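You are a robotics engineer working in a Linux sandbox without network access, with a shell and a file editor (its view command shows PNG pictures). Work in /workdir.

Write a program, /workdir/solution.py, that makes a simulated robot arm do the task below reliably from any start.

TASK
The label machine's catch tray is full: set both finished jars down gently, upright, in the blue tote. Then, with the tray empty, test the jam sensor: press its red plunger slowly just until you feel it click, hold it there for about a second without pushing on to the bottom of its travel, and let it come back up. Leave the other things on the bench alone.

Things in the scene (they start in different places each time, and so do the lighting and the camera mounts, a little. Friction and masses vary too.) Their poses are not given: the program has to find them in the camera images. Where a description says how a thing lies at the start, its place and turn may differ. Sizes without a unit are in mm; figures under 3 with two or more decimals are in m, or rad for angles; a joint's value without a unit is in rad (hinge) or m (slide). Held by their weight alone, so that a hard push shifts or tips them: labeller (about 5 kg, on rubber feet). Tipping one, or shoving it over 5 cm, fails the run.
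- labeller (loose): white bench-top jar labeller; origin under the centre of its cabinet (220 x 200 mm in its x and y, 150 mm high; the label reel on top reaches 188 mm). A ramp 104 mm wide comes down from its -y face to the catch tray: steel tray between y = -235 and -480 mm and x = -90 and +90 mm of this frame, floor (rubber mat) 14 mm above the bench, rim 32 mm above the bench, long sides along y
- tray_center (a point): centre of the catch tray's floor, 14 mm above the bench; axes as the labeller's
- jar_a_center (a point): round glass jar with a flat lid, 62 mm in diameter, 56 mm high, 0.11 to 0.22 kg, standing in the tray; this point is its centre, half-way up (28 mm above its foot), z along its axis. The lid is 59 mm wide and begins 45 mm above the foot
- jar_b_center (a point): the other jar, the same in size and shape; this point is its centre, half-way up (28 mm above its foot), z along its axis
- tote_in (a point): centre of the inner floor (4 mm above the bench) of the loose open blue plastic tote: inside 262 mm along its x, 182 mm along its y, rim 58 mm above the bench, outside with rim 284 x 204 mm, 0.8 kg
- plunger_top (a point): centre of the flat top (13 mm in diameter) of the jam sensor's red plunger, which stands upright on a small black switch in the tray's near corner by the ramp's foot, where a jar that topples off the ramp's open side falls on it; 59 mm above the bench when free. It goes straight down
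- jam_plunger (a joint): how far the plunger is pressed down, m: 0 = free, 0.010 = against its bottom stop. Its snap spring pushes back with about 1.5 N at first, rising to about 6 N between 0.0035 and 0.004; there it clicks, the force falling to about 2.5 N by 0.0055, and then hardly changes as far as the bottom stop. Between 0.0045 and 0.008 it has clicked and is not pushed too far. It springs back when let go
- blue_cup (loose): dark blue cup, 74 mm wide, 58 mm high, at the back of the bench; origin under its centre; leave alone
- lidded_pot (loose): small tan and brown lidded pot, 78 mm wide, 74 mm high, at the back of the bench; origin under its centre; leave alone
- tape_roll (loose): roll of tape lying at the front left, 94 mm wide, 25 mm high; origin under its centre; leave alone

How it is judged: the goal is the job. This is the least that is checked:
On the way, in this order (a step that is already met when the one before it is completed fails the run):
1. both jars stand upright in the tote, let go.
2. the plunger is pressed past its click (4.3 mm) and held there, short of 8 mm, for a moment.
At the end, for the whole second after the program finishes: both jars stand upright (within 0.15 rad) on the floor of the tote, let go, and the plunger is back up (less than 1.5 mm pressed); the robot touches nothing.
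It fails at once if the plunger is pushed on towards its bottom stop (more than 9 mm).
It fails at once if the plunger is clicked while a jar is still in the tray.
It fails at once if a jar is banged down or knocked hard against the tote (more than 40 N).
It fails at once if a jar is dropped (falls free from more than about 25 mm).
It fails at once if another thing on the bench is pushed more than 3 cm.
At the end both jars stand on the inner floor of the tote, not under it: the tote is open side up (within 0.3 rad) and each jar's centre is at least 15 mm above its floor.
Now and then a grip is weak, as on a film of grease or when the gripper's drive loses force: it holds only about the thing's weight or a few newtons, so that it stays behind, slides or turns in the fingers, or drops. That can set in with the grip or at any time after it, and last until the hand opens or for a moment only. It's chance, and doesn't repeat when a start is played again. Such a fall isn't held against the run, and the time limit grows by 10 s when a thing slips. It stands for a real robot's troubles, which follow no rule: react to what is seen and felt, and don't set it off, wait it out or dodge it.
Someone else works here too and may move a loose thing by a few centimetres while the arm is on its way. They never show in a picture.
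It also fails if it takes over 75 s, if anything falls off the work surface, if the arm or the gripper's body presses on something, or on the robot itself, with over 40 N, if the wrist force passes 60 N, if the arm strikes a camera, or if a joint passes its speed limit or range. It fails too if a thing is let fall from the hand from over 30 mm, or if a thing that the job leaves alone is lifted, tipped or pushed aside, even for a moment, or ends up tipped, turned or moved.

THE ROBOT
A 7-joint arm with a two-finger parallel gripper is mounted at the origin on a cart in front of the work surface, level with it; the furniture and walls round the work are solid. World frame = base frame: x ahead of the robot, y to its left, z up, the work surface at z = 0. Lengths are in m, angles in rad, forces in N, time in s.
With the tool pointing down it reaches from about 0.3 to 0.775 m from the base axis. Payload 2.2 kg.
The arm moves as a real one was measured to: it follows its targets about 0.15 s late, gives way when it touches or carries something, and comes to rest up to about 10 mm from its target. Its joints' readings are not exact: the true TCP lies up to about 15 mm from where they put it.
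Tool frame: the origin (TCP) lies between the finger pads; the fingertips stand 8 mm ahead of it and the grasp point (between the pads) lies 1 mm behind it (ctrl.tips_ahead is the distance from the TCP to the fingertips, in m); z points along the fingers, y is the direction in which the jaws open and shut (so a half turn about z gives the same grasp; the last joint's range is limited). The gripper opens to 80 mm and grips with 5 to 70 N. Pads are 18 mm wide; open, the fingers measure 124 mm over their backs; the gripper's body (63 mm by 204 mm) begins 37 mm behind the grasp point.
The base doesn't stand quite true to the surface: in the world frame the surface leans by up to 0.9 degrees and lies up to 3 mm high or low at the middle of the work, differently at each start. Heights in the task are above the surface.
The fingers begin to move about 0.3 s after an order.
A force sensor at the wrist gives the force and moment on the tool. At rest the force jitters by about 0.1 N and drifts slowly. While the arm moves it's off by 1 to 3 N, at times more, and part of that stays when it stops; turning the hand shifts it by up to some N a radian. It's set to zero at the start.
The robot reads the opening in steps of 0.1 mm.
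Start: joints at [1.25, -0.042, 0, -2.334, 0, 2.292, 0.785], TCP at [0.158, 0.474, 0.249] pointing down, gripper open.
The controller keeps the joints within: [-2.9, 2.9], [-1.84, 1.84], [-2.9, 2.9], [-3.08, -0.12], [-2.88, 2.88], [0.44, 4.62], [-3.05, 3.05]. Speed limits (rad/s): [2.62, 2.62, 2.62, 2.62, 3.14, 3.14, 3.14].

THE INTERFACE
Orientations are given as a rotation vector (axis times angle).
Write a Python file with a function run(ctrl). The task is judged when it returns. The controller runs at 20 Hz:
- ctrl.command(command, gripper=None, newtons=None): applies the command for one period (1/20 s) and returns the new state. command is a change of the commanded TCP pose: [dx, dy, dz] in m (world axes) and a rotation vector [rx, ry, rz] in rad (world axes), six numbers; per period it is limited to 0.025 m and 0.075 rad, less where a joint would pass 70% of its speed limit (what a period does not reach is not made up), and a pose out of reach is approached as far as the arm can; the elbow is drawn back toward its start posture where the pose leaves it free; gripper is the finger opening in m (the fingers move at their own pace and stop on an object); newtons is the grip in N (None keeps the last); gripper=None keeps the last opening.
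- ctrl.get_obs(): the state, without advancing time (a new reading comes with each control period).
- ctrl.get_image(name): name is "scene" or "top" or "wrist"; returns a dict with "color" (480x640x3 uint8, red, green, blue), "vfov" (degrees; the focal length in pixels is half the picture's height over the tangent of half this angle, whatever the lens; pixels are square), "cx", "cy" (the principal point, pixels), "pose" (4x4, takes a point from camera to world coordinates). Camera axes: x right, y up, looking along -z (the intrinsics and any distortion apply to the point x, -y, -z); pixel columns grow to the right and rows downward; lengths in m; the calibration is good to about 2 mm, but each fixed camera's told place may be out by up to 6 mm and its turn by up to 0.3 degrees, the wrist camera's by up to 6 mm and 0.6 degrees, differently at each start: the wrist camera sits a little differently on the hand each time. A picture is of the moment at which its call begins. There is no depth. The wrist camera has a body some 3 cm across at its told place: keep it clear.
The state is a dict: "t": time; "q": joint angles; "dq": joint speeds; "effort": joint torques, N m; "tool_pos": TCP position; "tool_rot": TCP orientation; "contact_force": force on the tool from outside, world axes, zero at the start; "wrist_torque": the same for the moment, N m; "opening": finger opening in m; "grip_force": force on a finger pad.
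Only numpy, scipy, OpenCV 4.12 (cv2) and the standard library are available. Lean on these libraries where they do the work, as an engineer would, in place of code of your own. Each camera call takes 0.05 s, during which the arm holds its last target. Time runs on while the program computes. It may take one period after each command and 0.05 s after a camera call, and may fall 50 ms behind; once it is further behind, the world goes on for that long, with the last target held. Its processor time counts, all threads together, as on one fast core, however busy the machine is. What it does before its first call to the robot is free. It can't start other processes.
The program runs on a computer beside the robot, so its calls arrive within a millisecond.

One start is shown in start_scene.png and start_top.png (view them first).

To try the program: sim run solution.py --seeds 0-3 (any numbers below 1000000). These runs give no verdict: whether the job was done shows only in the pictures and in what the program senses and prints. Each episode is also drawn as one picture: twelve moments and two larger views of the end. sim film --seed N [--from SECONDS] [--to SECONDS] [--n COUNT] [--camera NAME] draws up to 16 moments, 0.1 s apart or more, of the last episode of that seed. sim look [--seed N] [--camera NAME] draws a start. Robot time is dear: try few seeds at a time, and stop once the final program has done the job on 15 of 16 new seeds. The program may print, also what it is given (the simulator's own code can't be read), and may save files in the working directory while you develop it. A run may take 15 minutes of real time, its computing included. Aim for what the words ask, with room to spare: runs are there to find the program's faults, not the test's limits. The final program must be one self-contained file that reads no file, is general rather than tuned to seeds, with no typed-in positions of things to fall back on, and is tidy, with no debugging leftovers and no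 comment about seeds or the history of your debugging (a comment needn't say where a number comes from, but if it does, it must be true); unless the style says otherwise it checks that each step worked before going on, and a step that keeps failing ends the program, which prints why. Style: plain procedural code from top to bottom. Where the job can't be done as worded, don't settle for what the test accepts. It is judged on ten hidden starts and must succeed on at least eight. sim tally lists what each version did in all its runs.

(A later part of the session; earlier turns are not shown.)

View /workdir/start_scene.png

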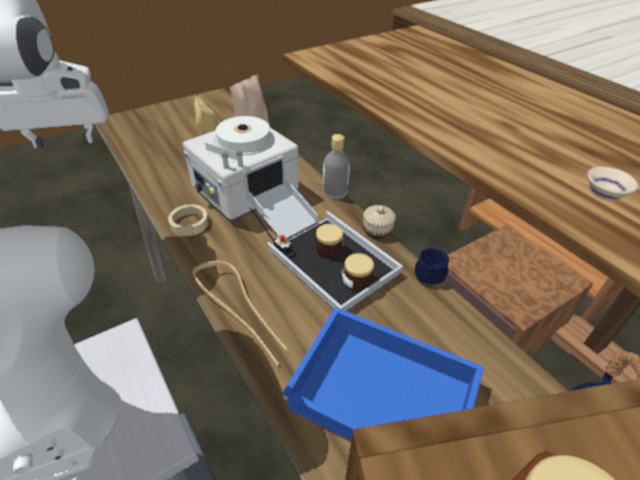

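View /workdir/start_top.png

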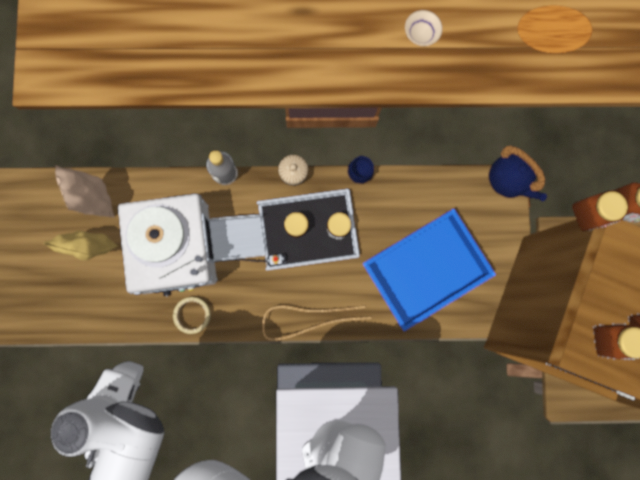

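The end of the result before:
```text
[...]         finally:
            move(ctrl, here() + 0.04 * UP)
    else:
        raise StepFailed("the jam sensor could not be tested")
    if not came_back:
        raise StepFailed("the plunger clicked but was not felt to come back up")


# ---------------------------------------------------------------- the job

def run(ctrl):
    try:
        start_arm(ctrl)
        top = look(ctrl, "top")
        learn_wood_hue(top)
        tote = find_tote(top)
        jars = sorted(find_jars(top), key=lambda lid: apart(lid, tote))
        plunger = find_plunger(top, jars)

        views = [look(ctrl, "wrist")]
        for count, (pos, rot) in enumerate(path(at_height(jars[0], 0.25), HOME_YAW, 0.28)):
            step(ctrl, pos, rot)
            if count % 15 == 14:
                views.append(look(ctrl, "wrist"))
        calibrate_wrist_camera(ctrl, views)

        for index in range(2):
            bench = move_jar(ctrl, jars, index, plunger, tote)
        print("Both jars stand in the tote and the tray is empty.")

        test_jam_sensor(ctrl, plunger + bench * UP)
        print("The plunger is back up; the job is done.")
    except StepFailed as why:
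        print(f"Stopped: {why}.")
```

```bash
cd /workdir; sim run solution.py --seeds 100-107 | grep -v printed
```

```text
seed 100: ran (51.82 s, 0.07 s of it while the program computed)
  peaks (forces smoothed over 0.04 s; joint_speed as a share of its limit): {'wrist_N': 6.05, 'joint_speed': 0.37}
    The grip has weakened or the jar has shifted in it.
    Putting the jar back to grip it afresh.
    The grip has weakened or the jar has shifted in it.
    Both jars stand in the tote and the tray is empty.
    The plunger clicked at 6.0 N and was held 6.5 mm down.
    The plunger is back up; the job is done.
seed 101: ran (45.15 s, 0.15 s of it while the program computed)
  peaks (forces smoothed over 0.04 s; joint_speed as a share of its limit): {'wrist_N': 6.0, 'joint_speed': 0.36}
    Both jars stand in the tote and the tray is empty.
    The plunger clicked at 5.9 N and was held 6.4 mm down.
    The plunger is back up; the job is done.
seed 102: ran (44.55 s, 0.15 s of it while the program computed)
  peaks (forces smoothed over 0.04 s; joint_speed as a share of its limit): {'wrist_N': 6.79, 'joint_speed': 0.4}; upsets: ['tote was moved 26 mm at 3.7 s']
    The grip has weakened or the jar has shifted in it.
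    Both jars stand in the tote and the tray is empty.
    The plunger clicked at 6.1 N and was held 6.7 mm down.
    The plunger is back up; the job is done.
seed 103: ran (45.25 s, 0.1 s of it while the program computed)
  peaks (forces smoothed over 0.04 s; joint_speed as a share of its limit): {'wrist_N': 6.02, 'joint_speed': 0.36}; upsets: ['tote was moved 18 mm at 3.2 s']
    Both jars stand in the tote and the tray is empty.
    The plunger clicked at 5.9 N and was held 6.6 mm down.
    The plunger is back up; the job is done.
seed 104: ran (46.46 s, 0.11 s of it while the program computed)
  peaks (forces smoothed over 0.04 s; joint_speed as a share of its limit): {'wrist_N': 5.99, 'joint_speed': 0.37}
    Both jars stand in the tote and the tray is empty.
    The plunger clicked at 6.1 N and was held 6.2 mm down.
    The plunger is back up; the job is done.
seed 105: ran (46.25 s, 0.05 s of it while the program computed)
  peaks (forces smoothed over 0.04 s; joint_speed as a share of its limit): {'wrist_N': 6.03, 'joint_speed': 0.39}; upsets: ['tote was moved 29 mm at 10.2 s']
    Both jars stand in the tote and the tray is empty.
    The plunger clicked at 5.8 N and was held 6.6 mm down.
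    The plunger is back up; the job is done.
seed 106: ran (45.18 s, 0.08 s of it while the program computed)
  peaks (forces smoothed over 0.04 s; joint_speed as a share of its limit): {'wrist_N': 6.01, 'joint_speed': 0.47}
    Both jars stand in the tote and the tray is empty.
    The plunger clicked at 6.1 N and was held 6.1 mm down.
    The plunger is back up; the job is done.
seed 107: ran (44.63 s, 0.13 s of it while the program computed)
  peaks (forces smoothed over 0.04 s; joint_speed as a share of its limit): {'wrist_N': 6.02, 'joint_speed': 0.45}
    Both jars stand in the tote and the tray is empty.
    The plunger clicked at 5.8 N and was held 6.6 mm down.
    The plunger is back up; the job is done.
seed 100 drawn, picture: /workdir/pics/film_35_100.png
seed 101 drawn, picture: /workdir/pics/film_35_101.png
seed 102 drawn, picture: /workdir/pics/film_35_102.png
seed 103 drawn, picture: /workdir/pics/film_35_103.png
seed 104 drawn, picture: /workdir/pics/film_35_104.png
seed 105 drawn, picture: /workdir/pics/film_35_105.png
seed 106 drawn, picture: /workdir/pics/film_35_106.png
seed 107 drawn, picture: /workdir/pics/film_35_107.png
8 run
```

View /workdir/pics/film_35_100.png

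```bash
cd /workdir; sim run solution.py --seeds 108-115 | grep -v printed
```

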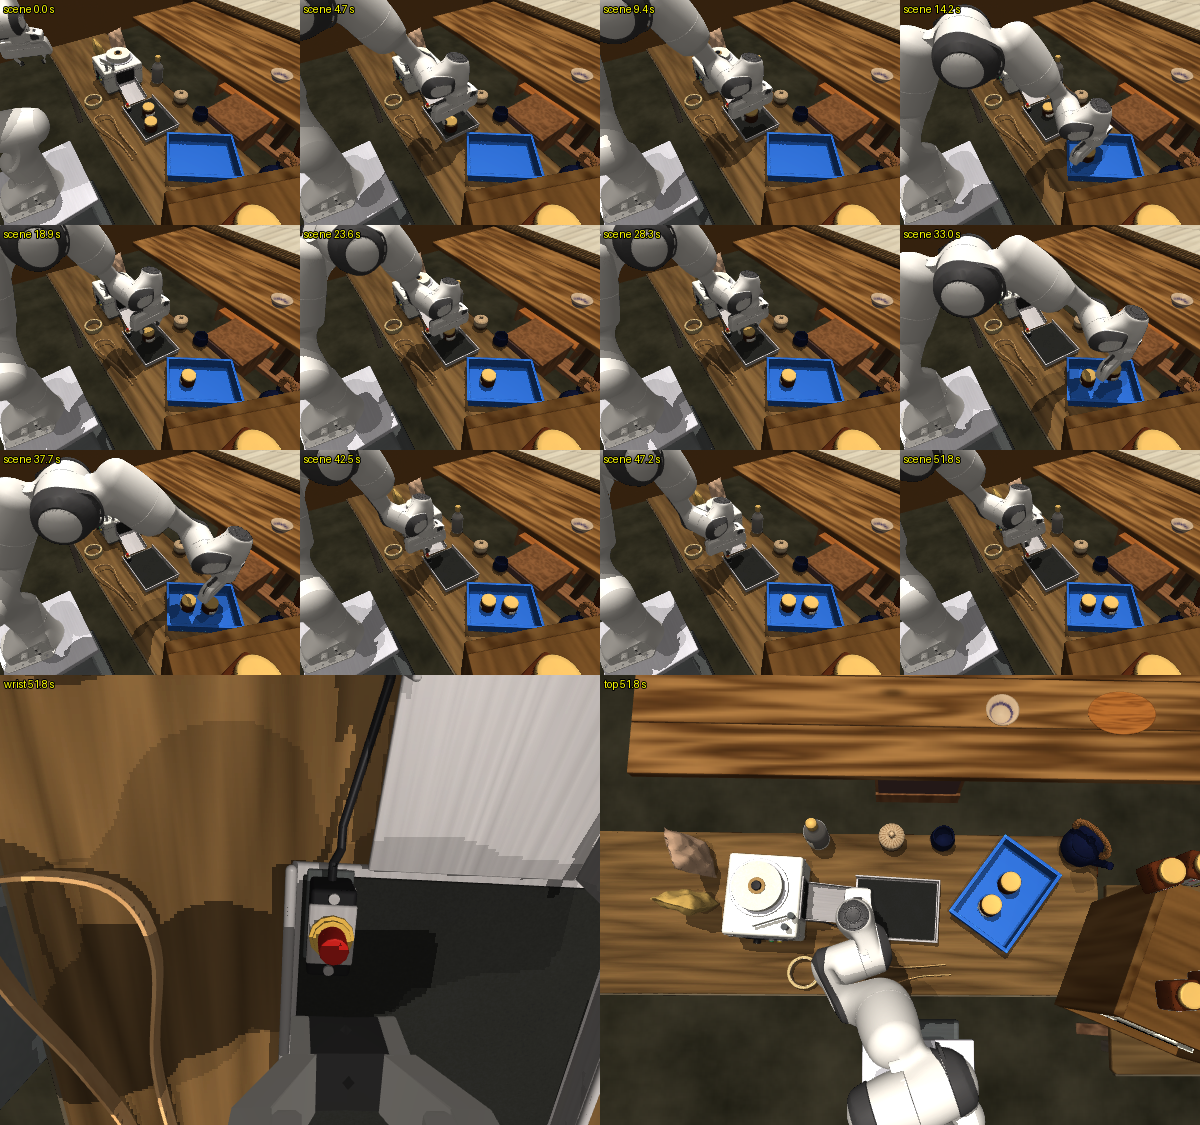

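```text
seed 108: ran (62.13 s, 0.23 s of it while the program computed)
  peaks (forces smoothed over 0.04 s; joint_speed as a share of its limit): {'wrist_N': 9.58, 'joint_speed': 0.37}; upsets: ['tote was moved 27 mm at 3.6 s']
    The grip has weakened or the jar has shifted in it.
    Putting the jar back to grip it afresh.
    Putting the jar back to grip it afresh.
    Both jars stand in the tote and the tray is empty.
    The plunger clicked at 5.8 N and was held 6.7 mm down.
    The plunger is back up; the job is done.
seed 109: ran (44.72 s, 0.07 s of it while the program computed)
  peaks (forces smoothed over 0.04 s; joint_speed as a share of its limit): {'wrist_N': 6.63, 'joint_speed': 0.37}
    The grip has weakened or the jar has shifted in it.
    Both jars stand in the tote and the tray is empty.
    The plunger clicked at 6.0 N and was held 6.0 mm down.
    The plunger is back up; the job is done.
seed 110: ran (45.54 s, 0.14 s of it while the program computed)
  peaks (forces smoothed over 0.04 s; joint_speed as a share of its limit): {'wrist_N': 5.97, 'joint_speed': 0.36}
    Both jars stand in the tote and the tray is empty.
    The plunger clicked at 6.1 N and was held 6.5 mm down.
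    The plunger is back up; the job is done.
seed 111: ran (45.92 s, 0.42 s of it while the program computed)
  peaks (forces smoothed over 0.04 s; joint_speed as a share of its limit): {'wrist_N': 6.02, 'joint_speed': 0.49}
    The grip has weakened or the jar has shifted in it.
    Both jars stand in the tote and the tray is empty.
    The plunger clicked at 5.8 N and was held 6.2 mm down.
    The plunger is back up; the job is done.
seed 112: ran (43.93 s, 0.12 s of it while the program computed)
  peaks (forces smoothed over 0.04 s; joint_speed as a share of its limit): {'wrist_N': 6.03, 'joint_speed': 0.46}
    Both jars stand in the tote and the tray is empty.
    The plunger clicked at 5.9 N and was held 6.5 mm down.
    The plunger is back up; the job is done.
seed 113: ran (45.36 s, 0.06 s of it while the program computed)
  peaks (forces smoothed over 0.04 s; joint_speed as a share of its limit): {'wrist_N': 6.05, 'joint_speed': 0.36}
    Both jars stand in the tote and the tray is empty.
    The plunger clicked at 5.9 N and was held 6.5 mm down.
    The plunger is back up; the job is done.
seed 114: ran (46.27 s, 0.22 s of it while the program computed)
  peaks (forces smoothed over 0.04 s; joint_speed as a share of its limit): {'wrist_N': 6.02, 'joint_speed': 0.36}
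    Both jars stand in the tote and the tray is empty.
    The plunger clicked at 6.1 N and was held 6.3 mm down.
    The plunger is back up; the job is done.
seed 115: ran (52.27 s, 0.07 s of it while the program computed)
  peaks (forces smoothed over 0.04 s; joint_speed as a share of its limit): {'wrist_N': 6.53, 'joint_speed': 0.36}
    The grip has weakened or the jar has shifted in it.
    Putting the jar back to grip it afresh.
    Both jars stand in the tote and the tray is empty.
    The plunger clicked at 5.8 N and was held 6.3 mm down.
    The plunger is back up; the job is done.
seed 108 drawn, picture: /workdir/pics/film_43_108.png
seed 109 drawn, picture: /workdir/pics/film_43_109.png
seed 110 drawn, picture: /workdir/pics/film_43_110.png
seed 111 drawn, picture: /workdir/pics/film_43_111.png
seed 112 drawn, picture: /workdir/pics/film_43_112.png
seed 113 drawn, picture: /workdir/pics/film_43_113.png
seed 114 drawn, picture: /workdir/pics/film_43_114.png
seed 115 drawn, picture: /workdir/pics/film_43_115.png
8 run
```

```bash
cd /workdir; python3 -c "
import cv2,numpy as np,glob
o=[]
for s in range(100,116):
    a=cv2.imread(glob.glob(f'pics/film_*_{s}.png')[0]); t=a[800:1020,690:1130].copy(); w=cv2.resize(a[820:1060,240:420],(165,220)); c=np.hstack([t,w]); cv2.putText(c,str(s),(5,20),0,.7,(0,255,255),2); o.append(c)
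o+=[o[0]*0]*2
cv2.imwrite('m.png',np.vstack([np.hstack(o[i:i+3]) for i in range(0,18,3)]))"; sim film --seed 108 --from 8 --to 38 --n 16
```

View /workdir/m.png

```text
picture: /workdir/pics/part_1_108.png
```

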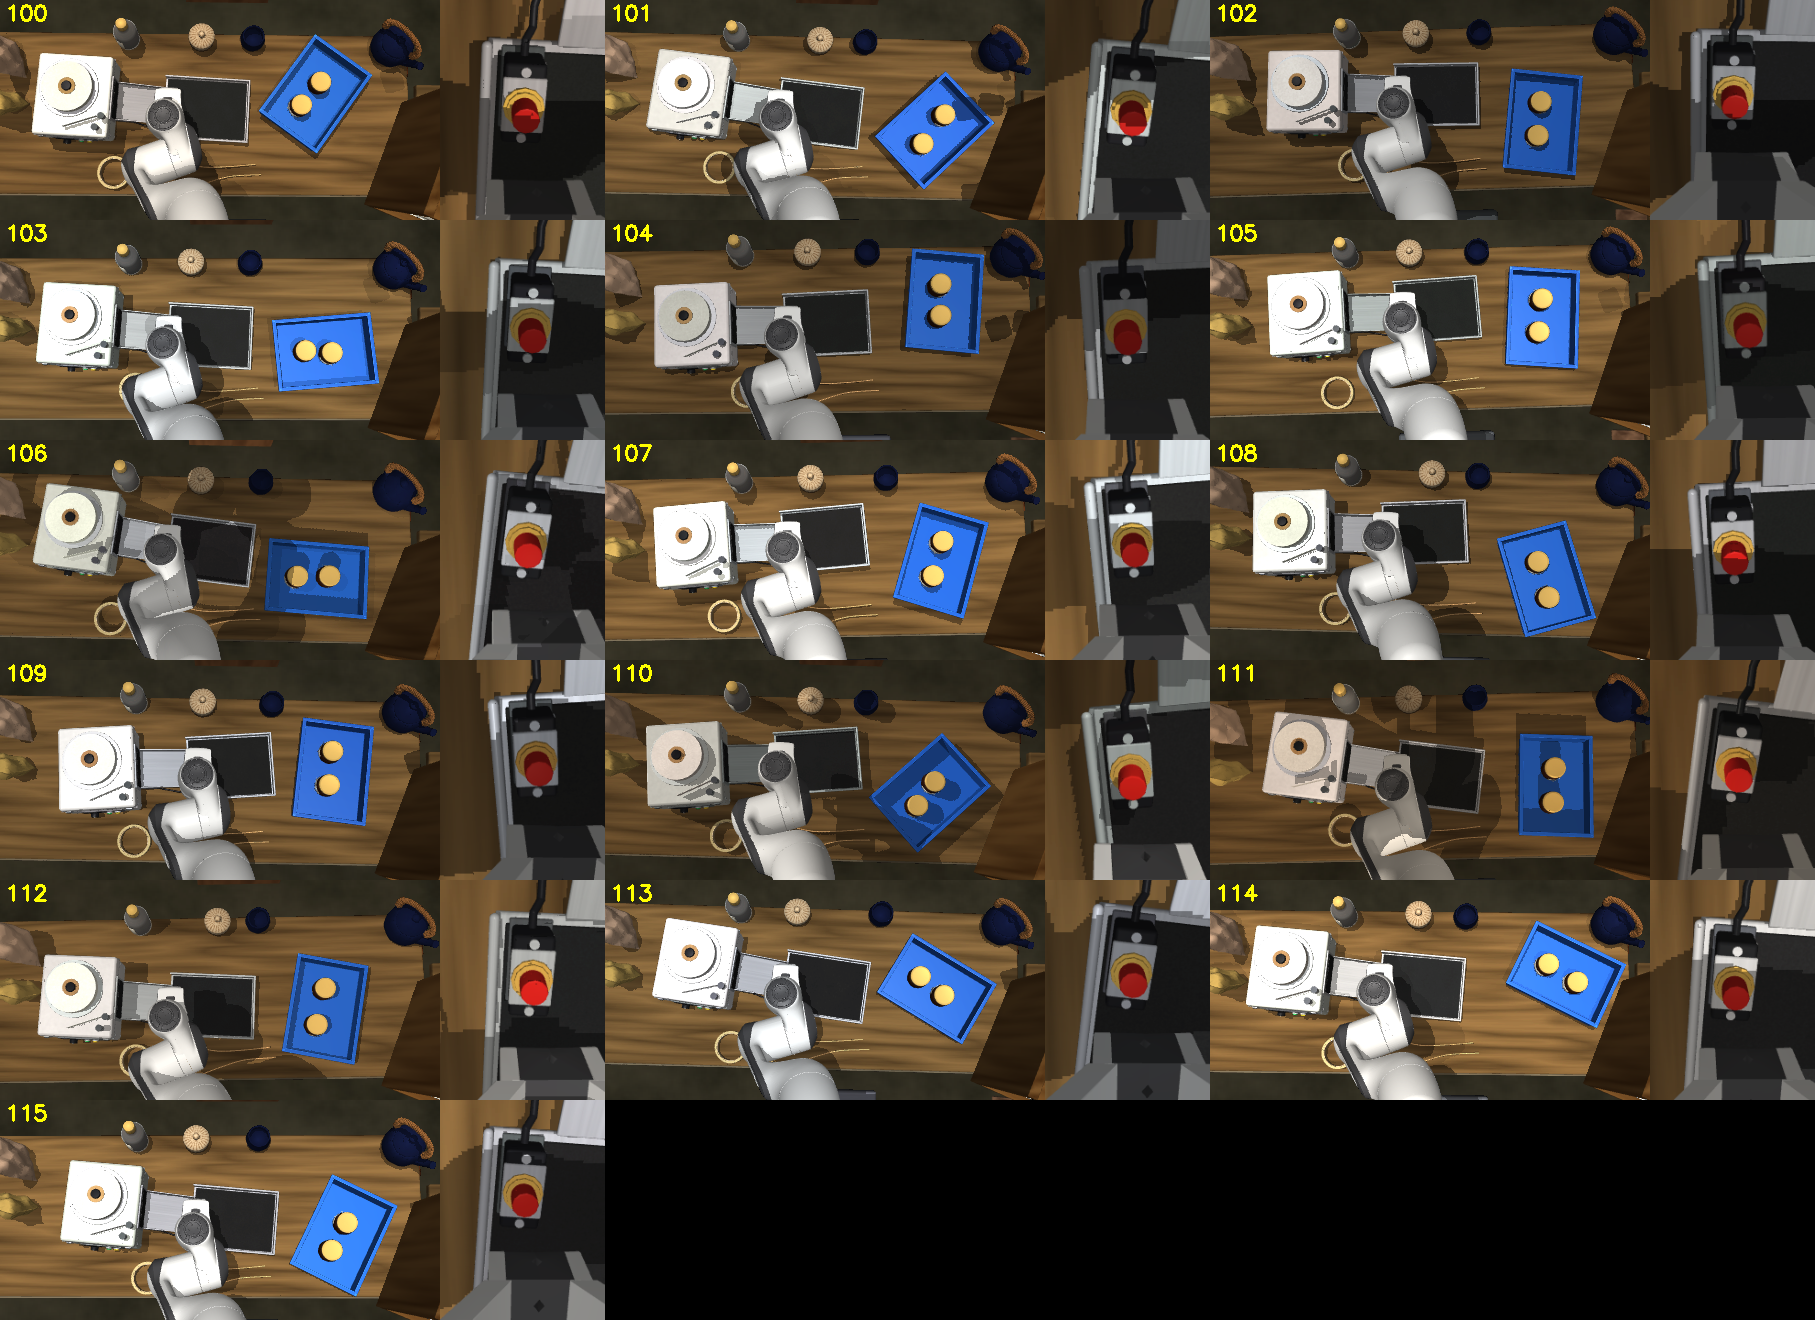

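View /workdir/pics/part_1_108.png

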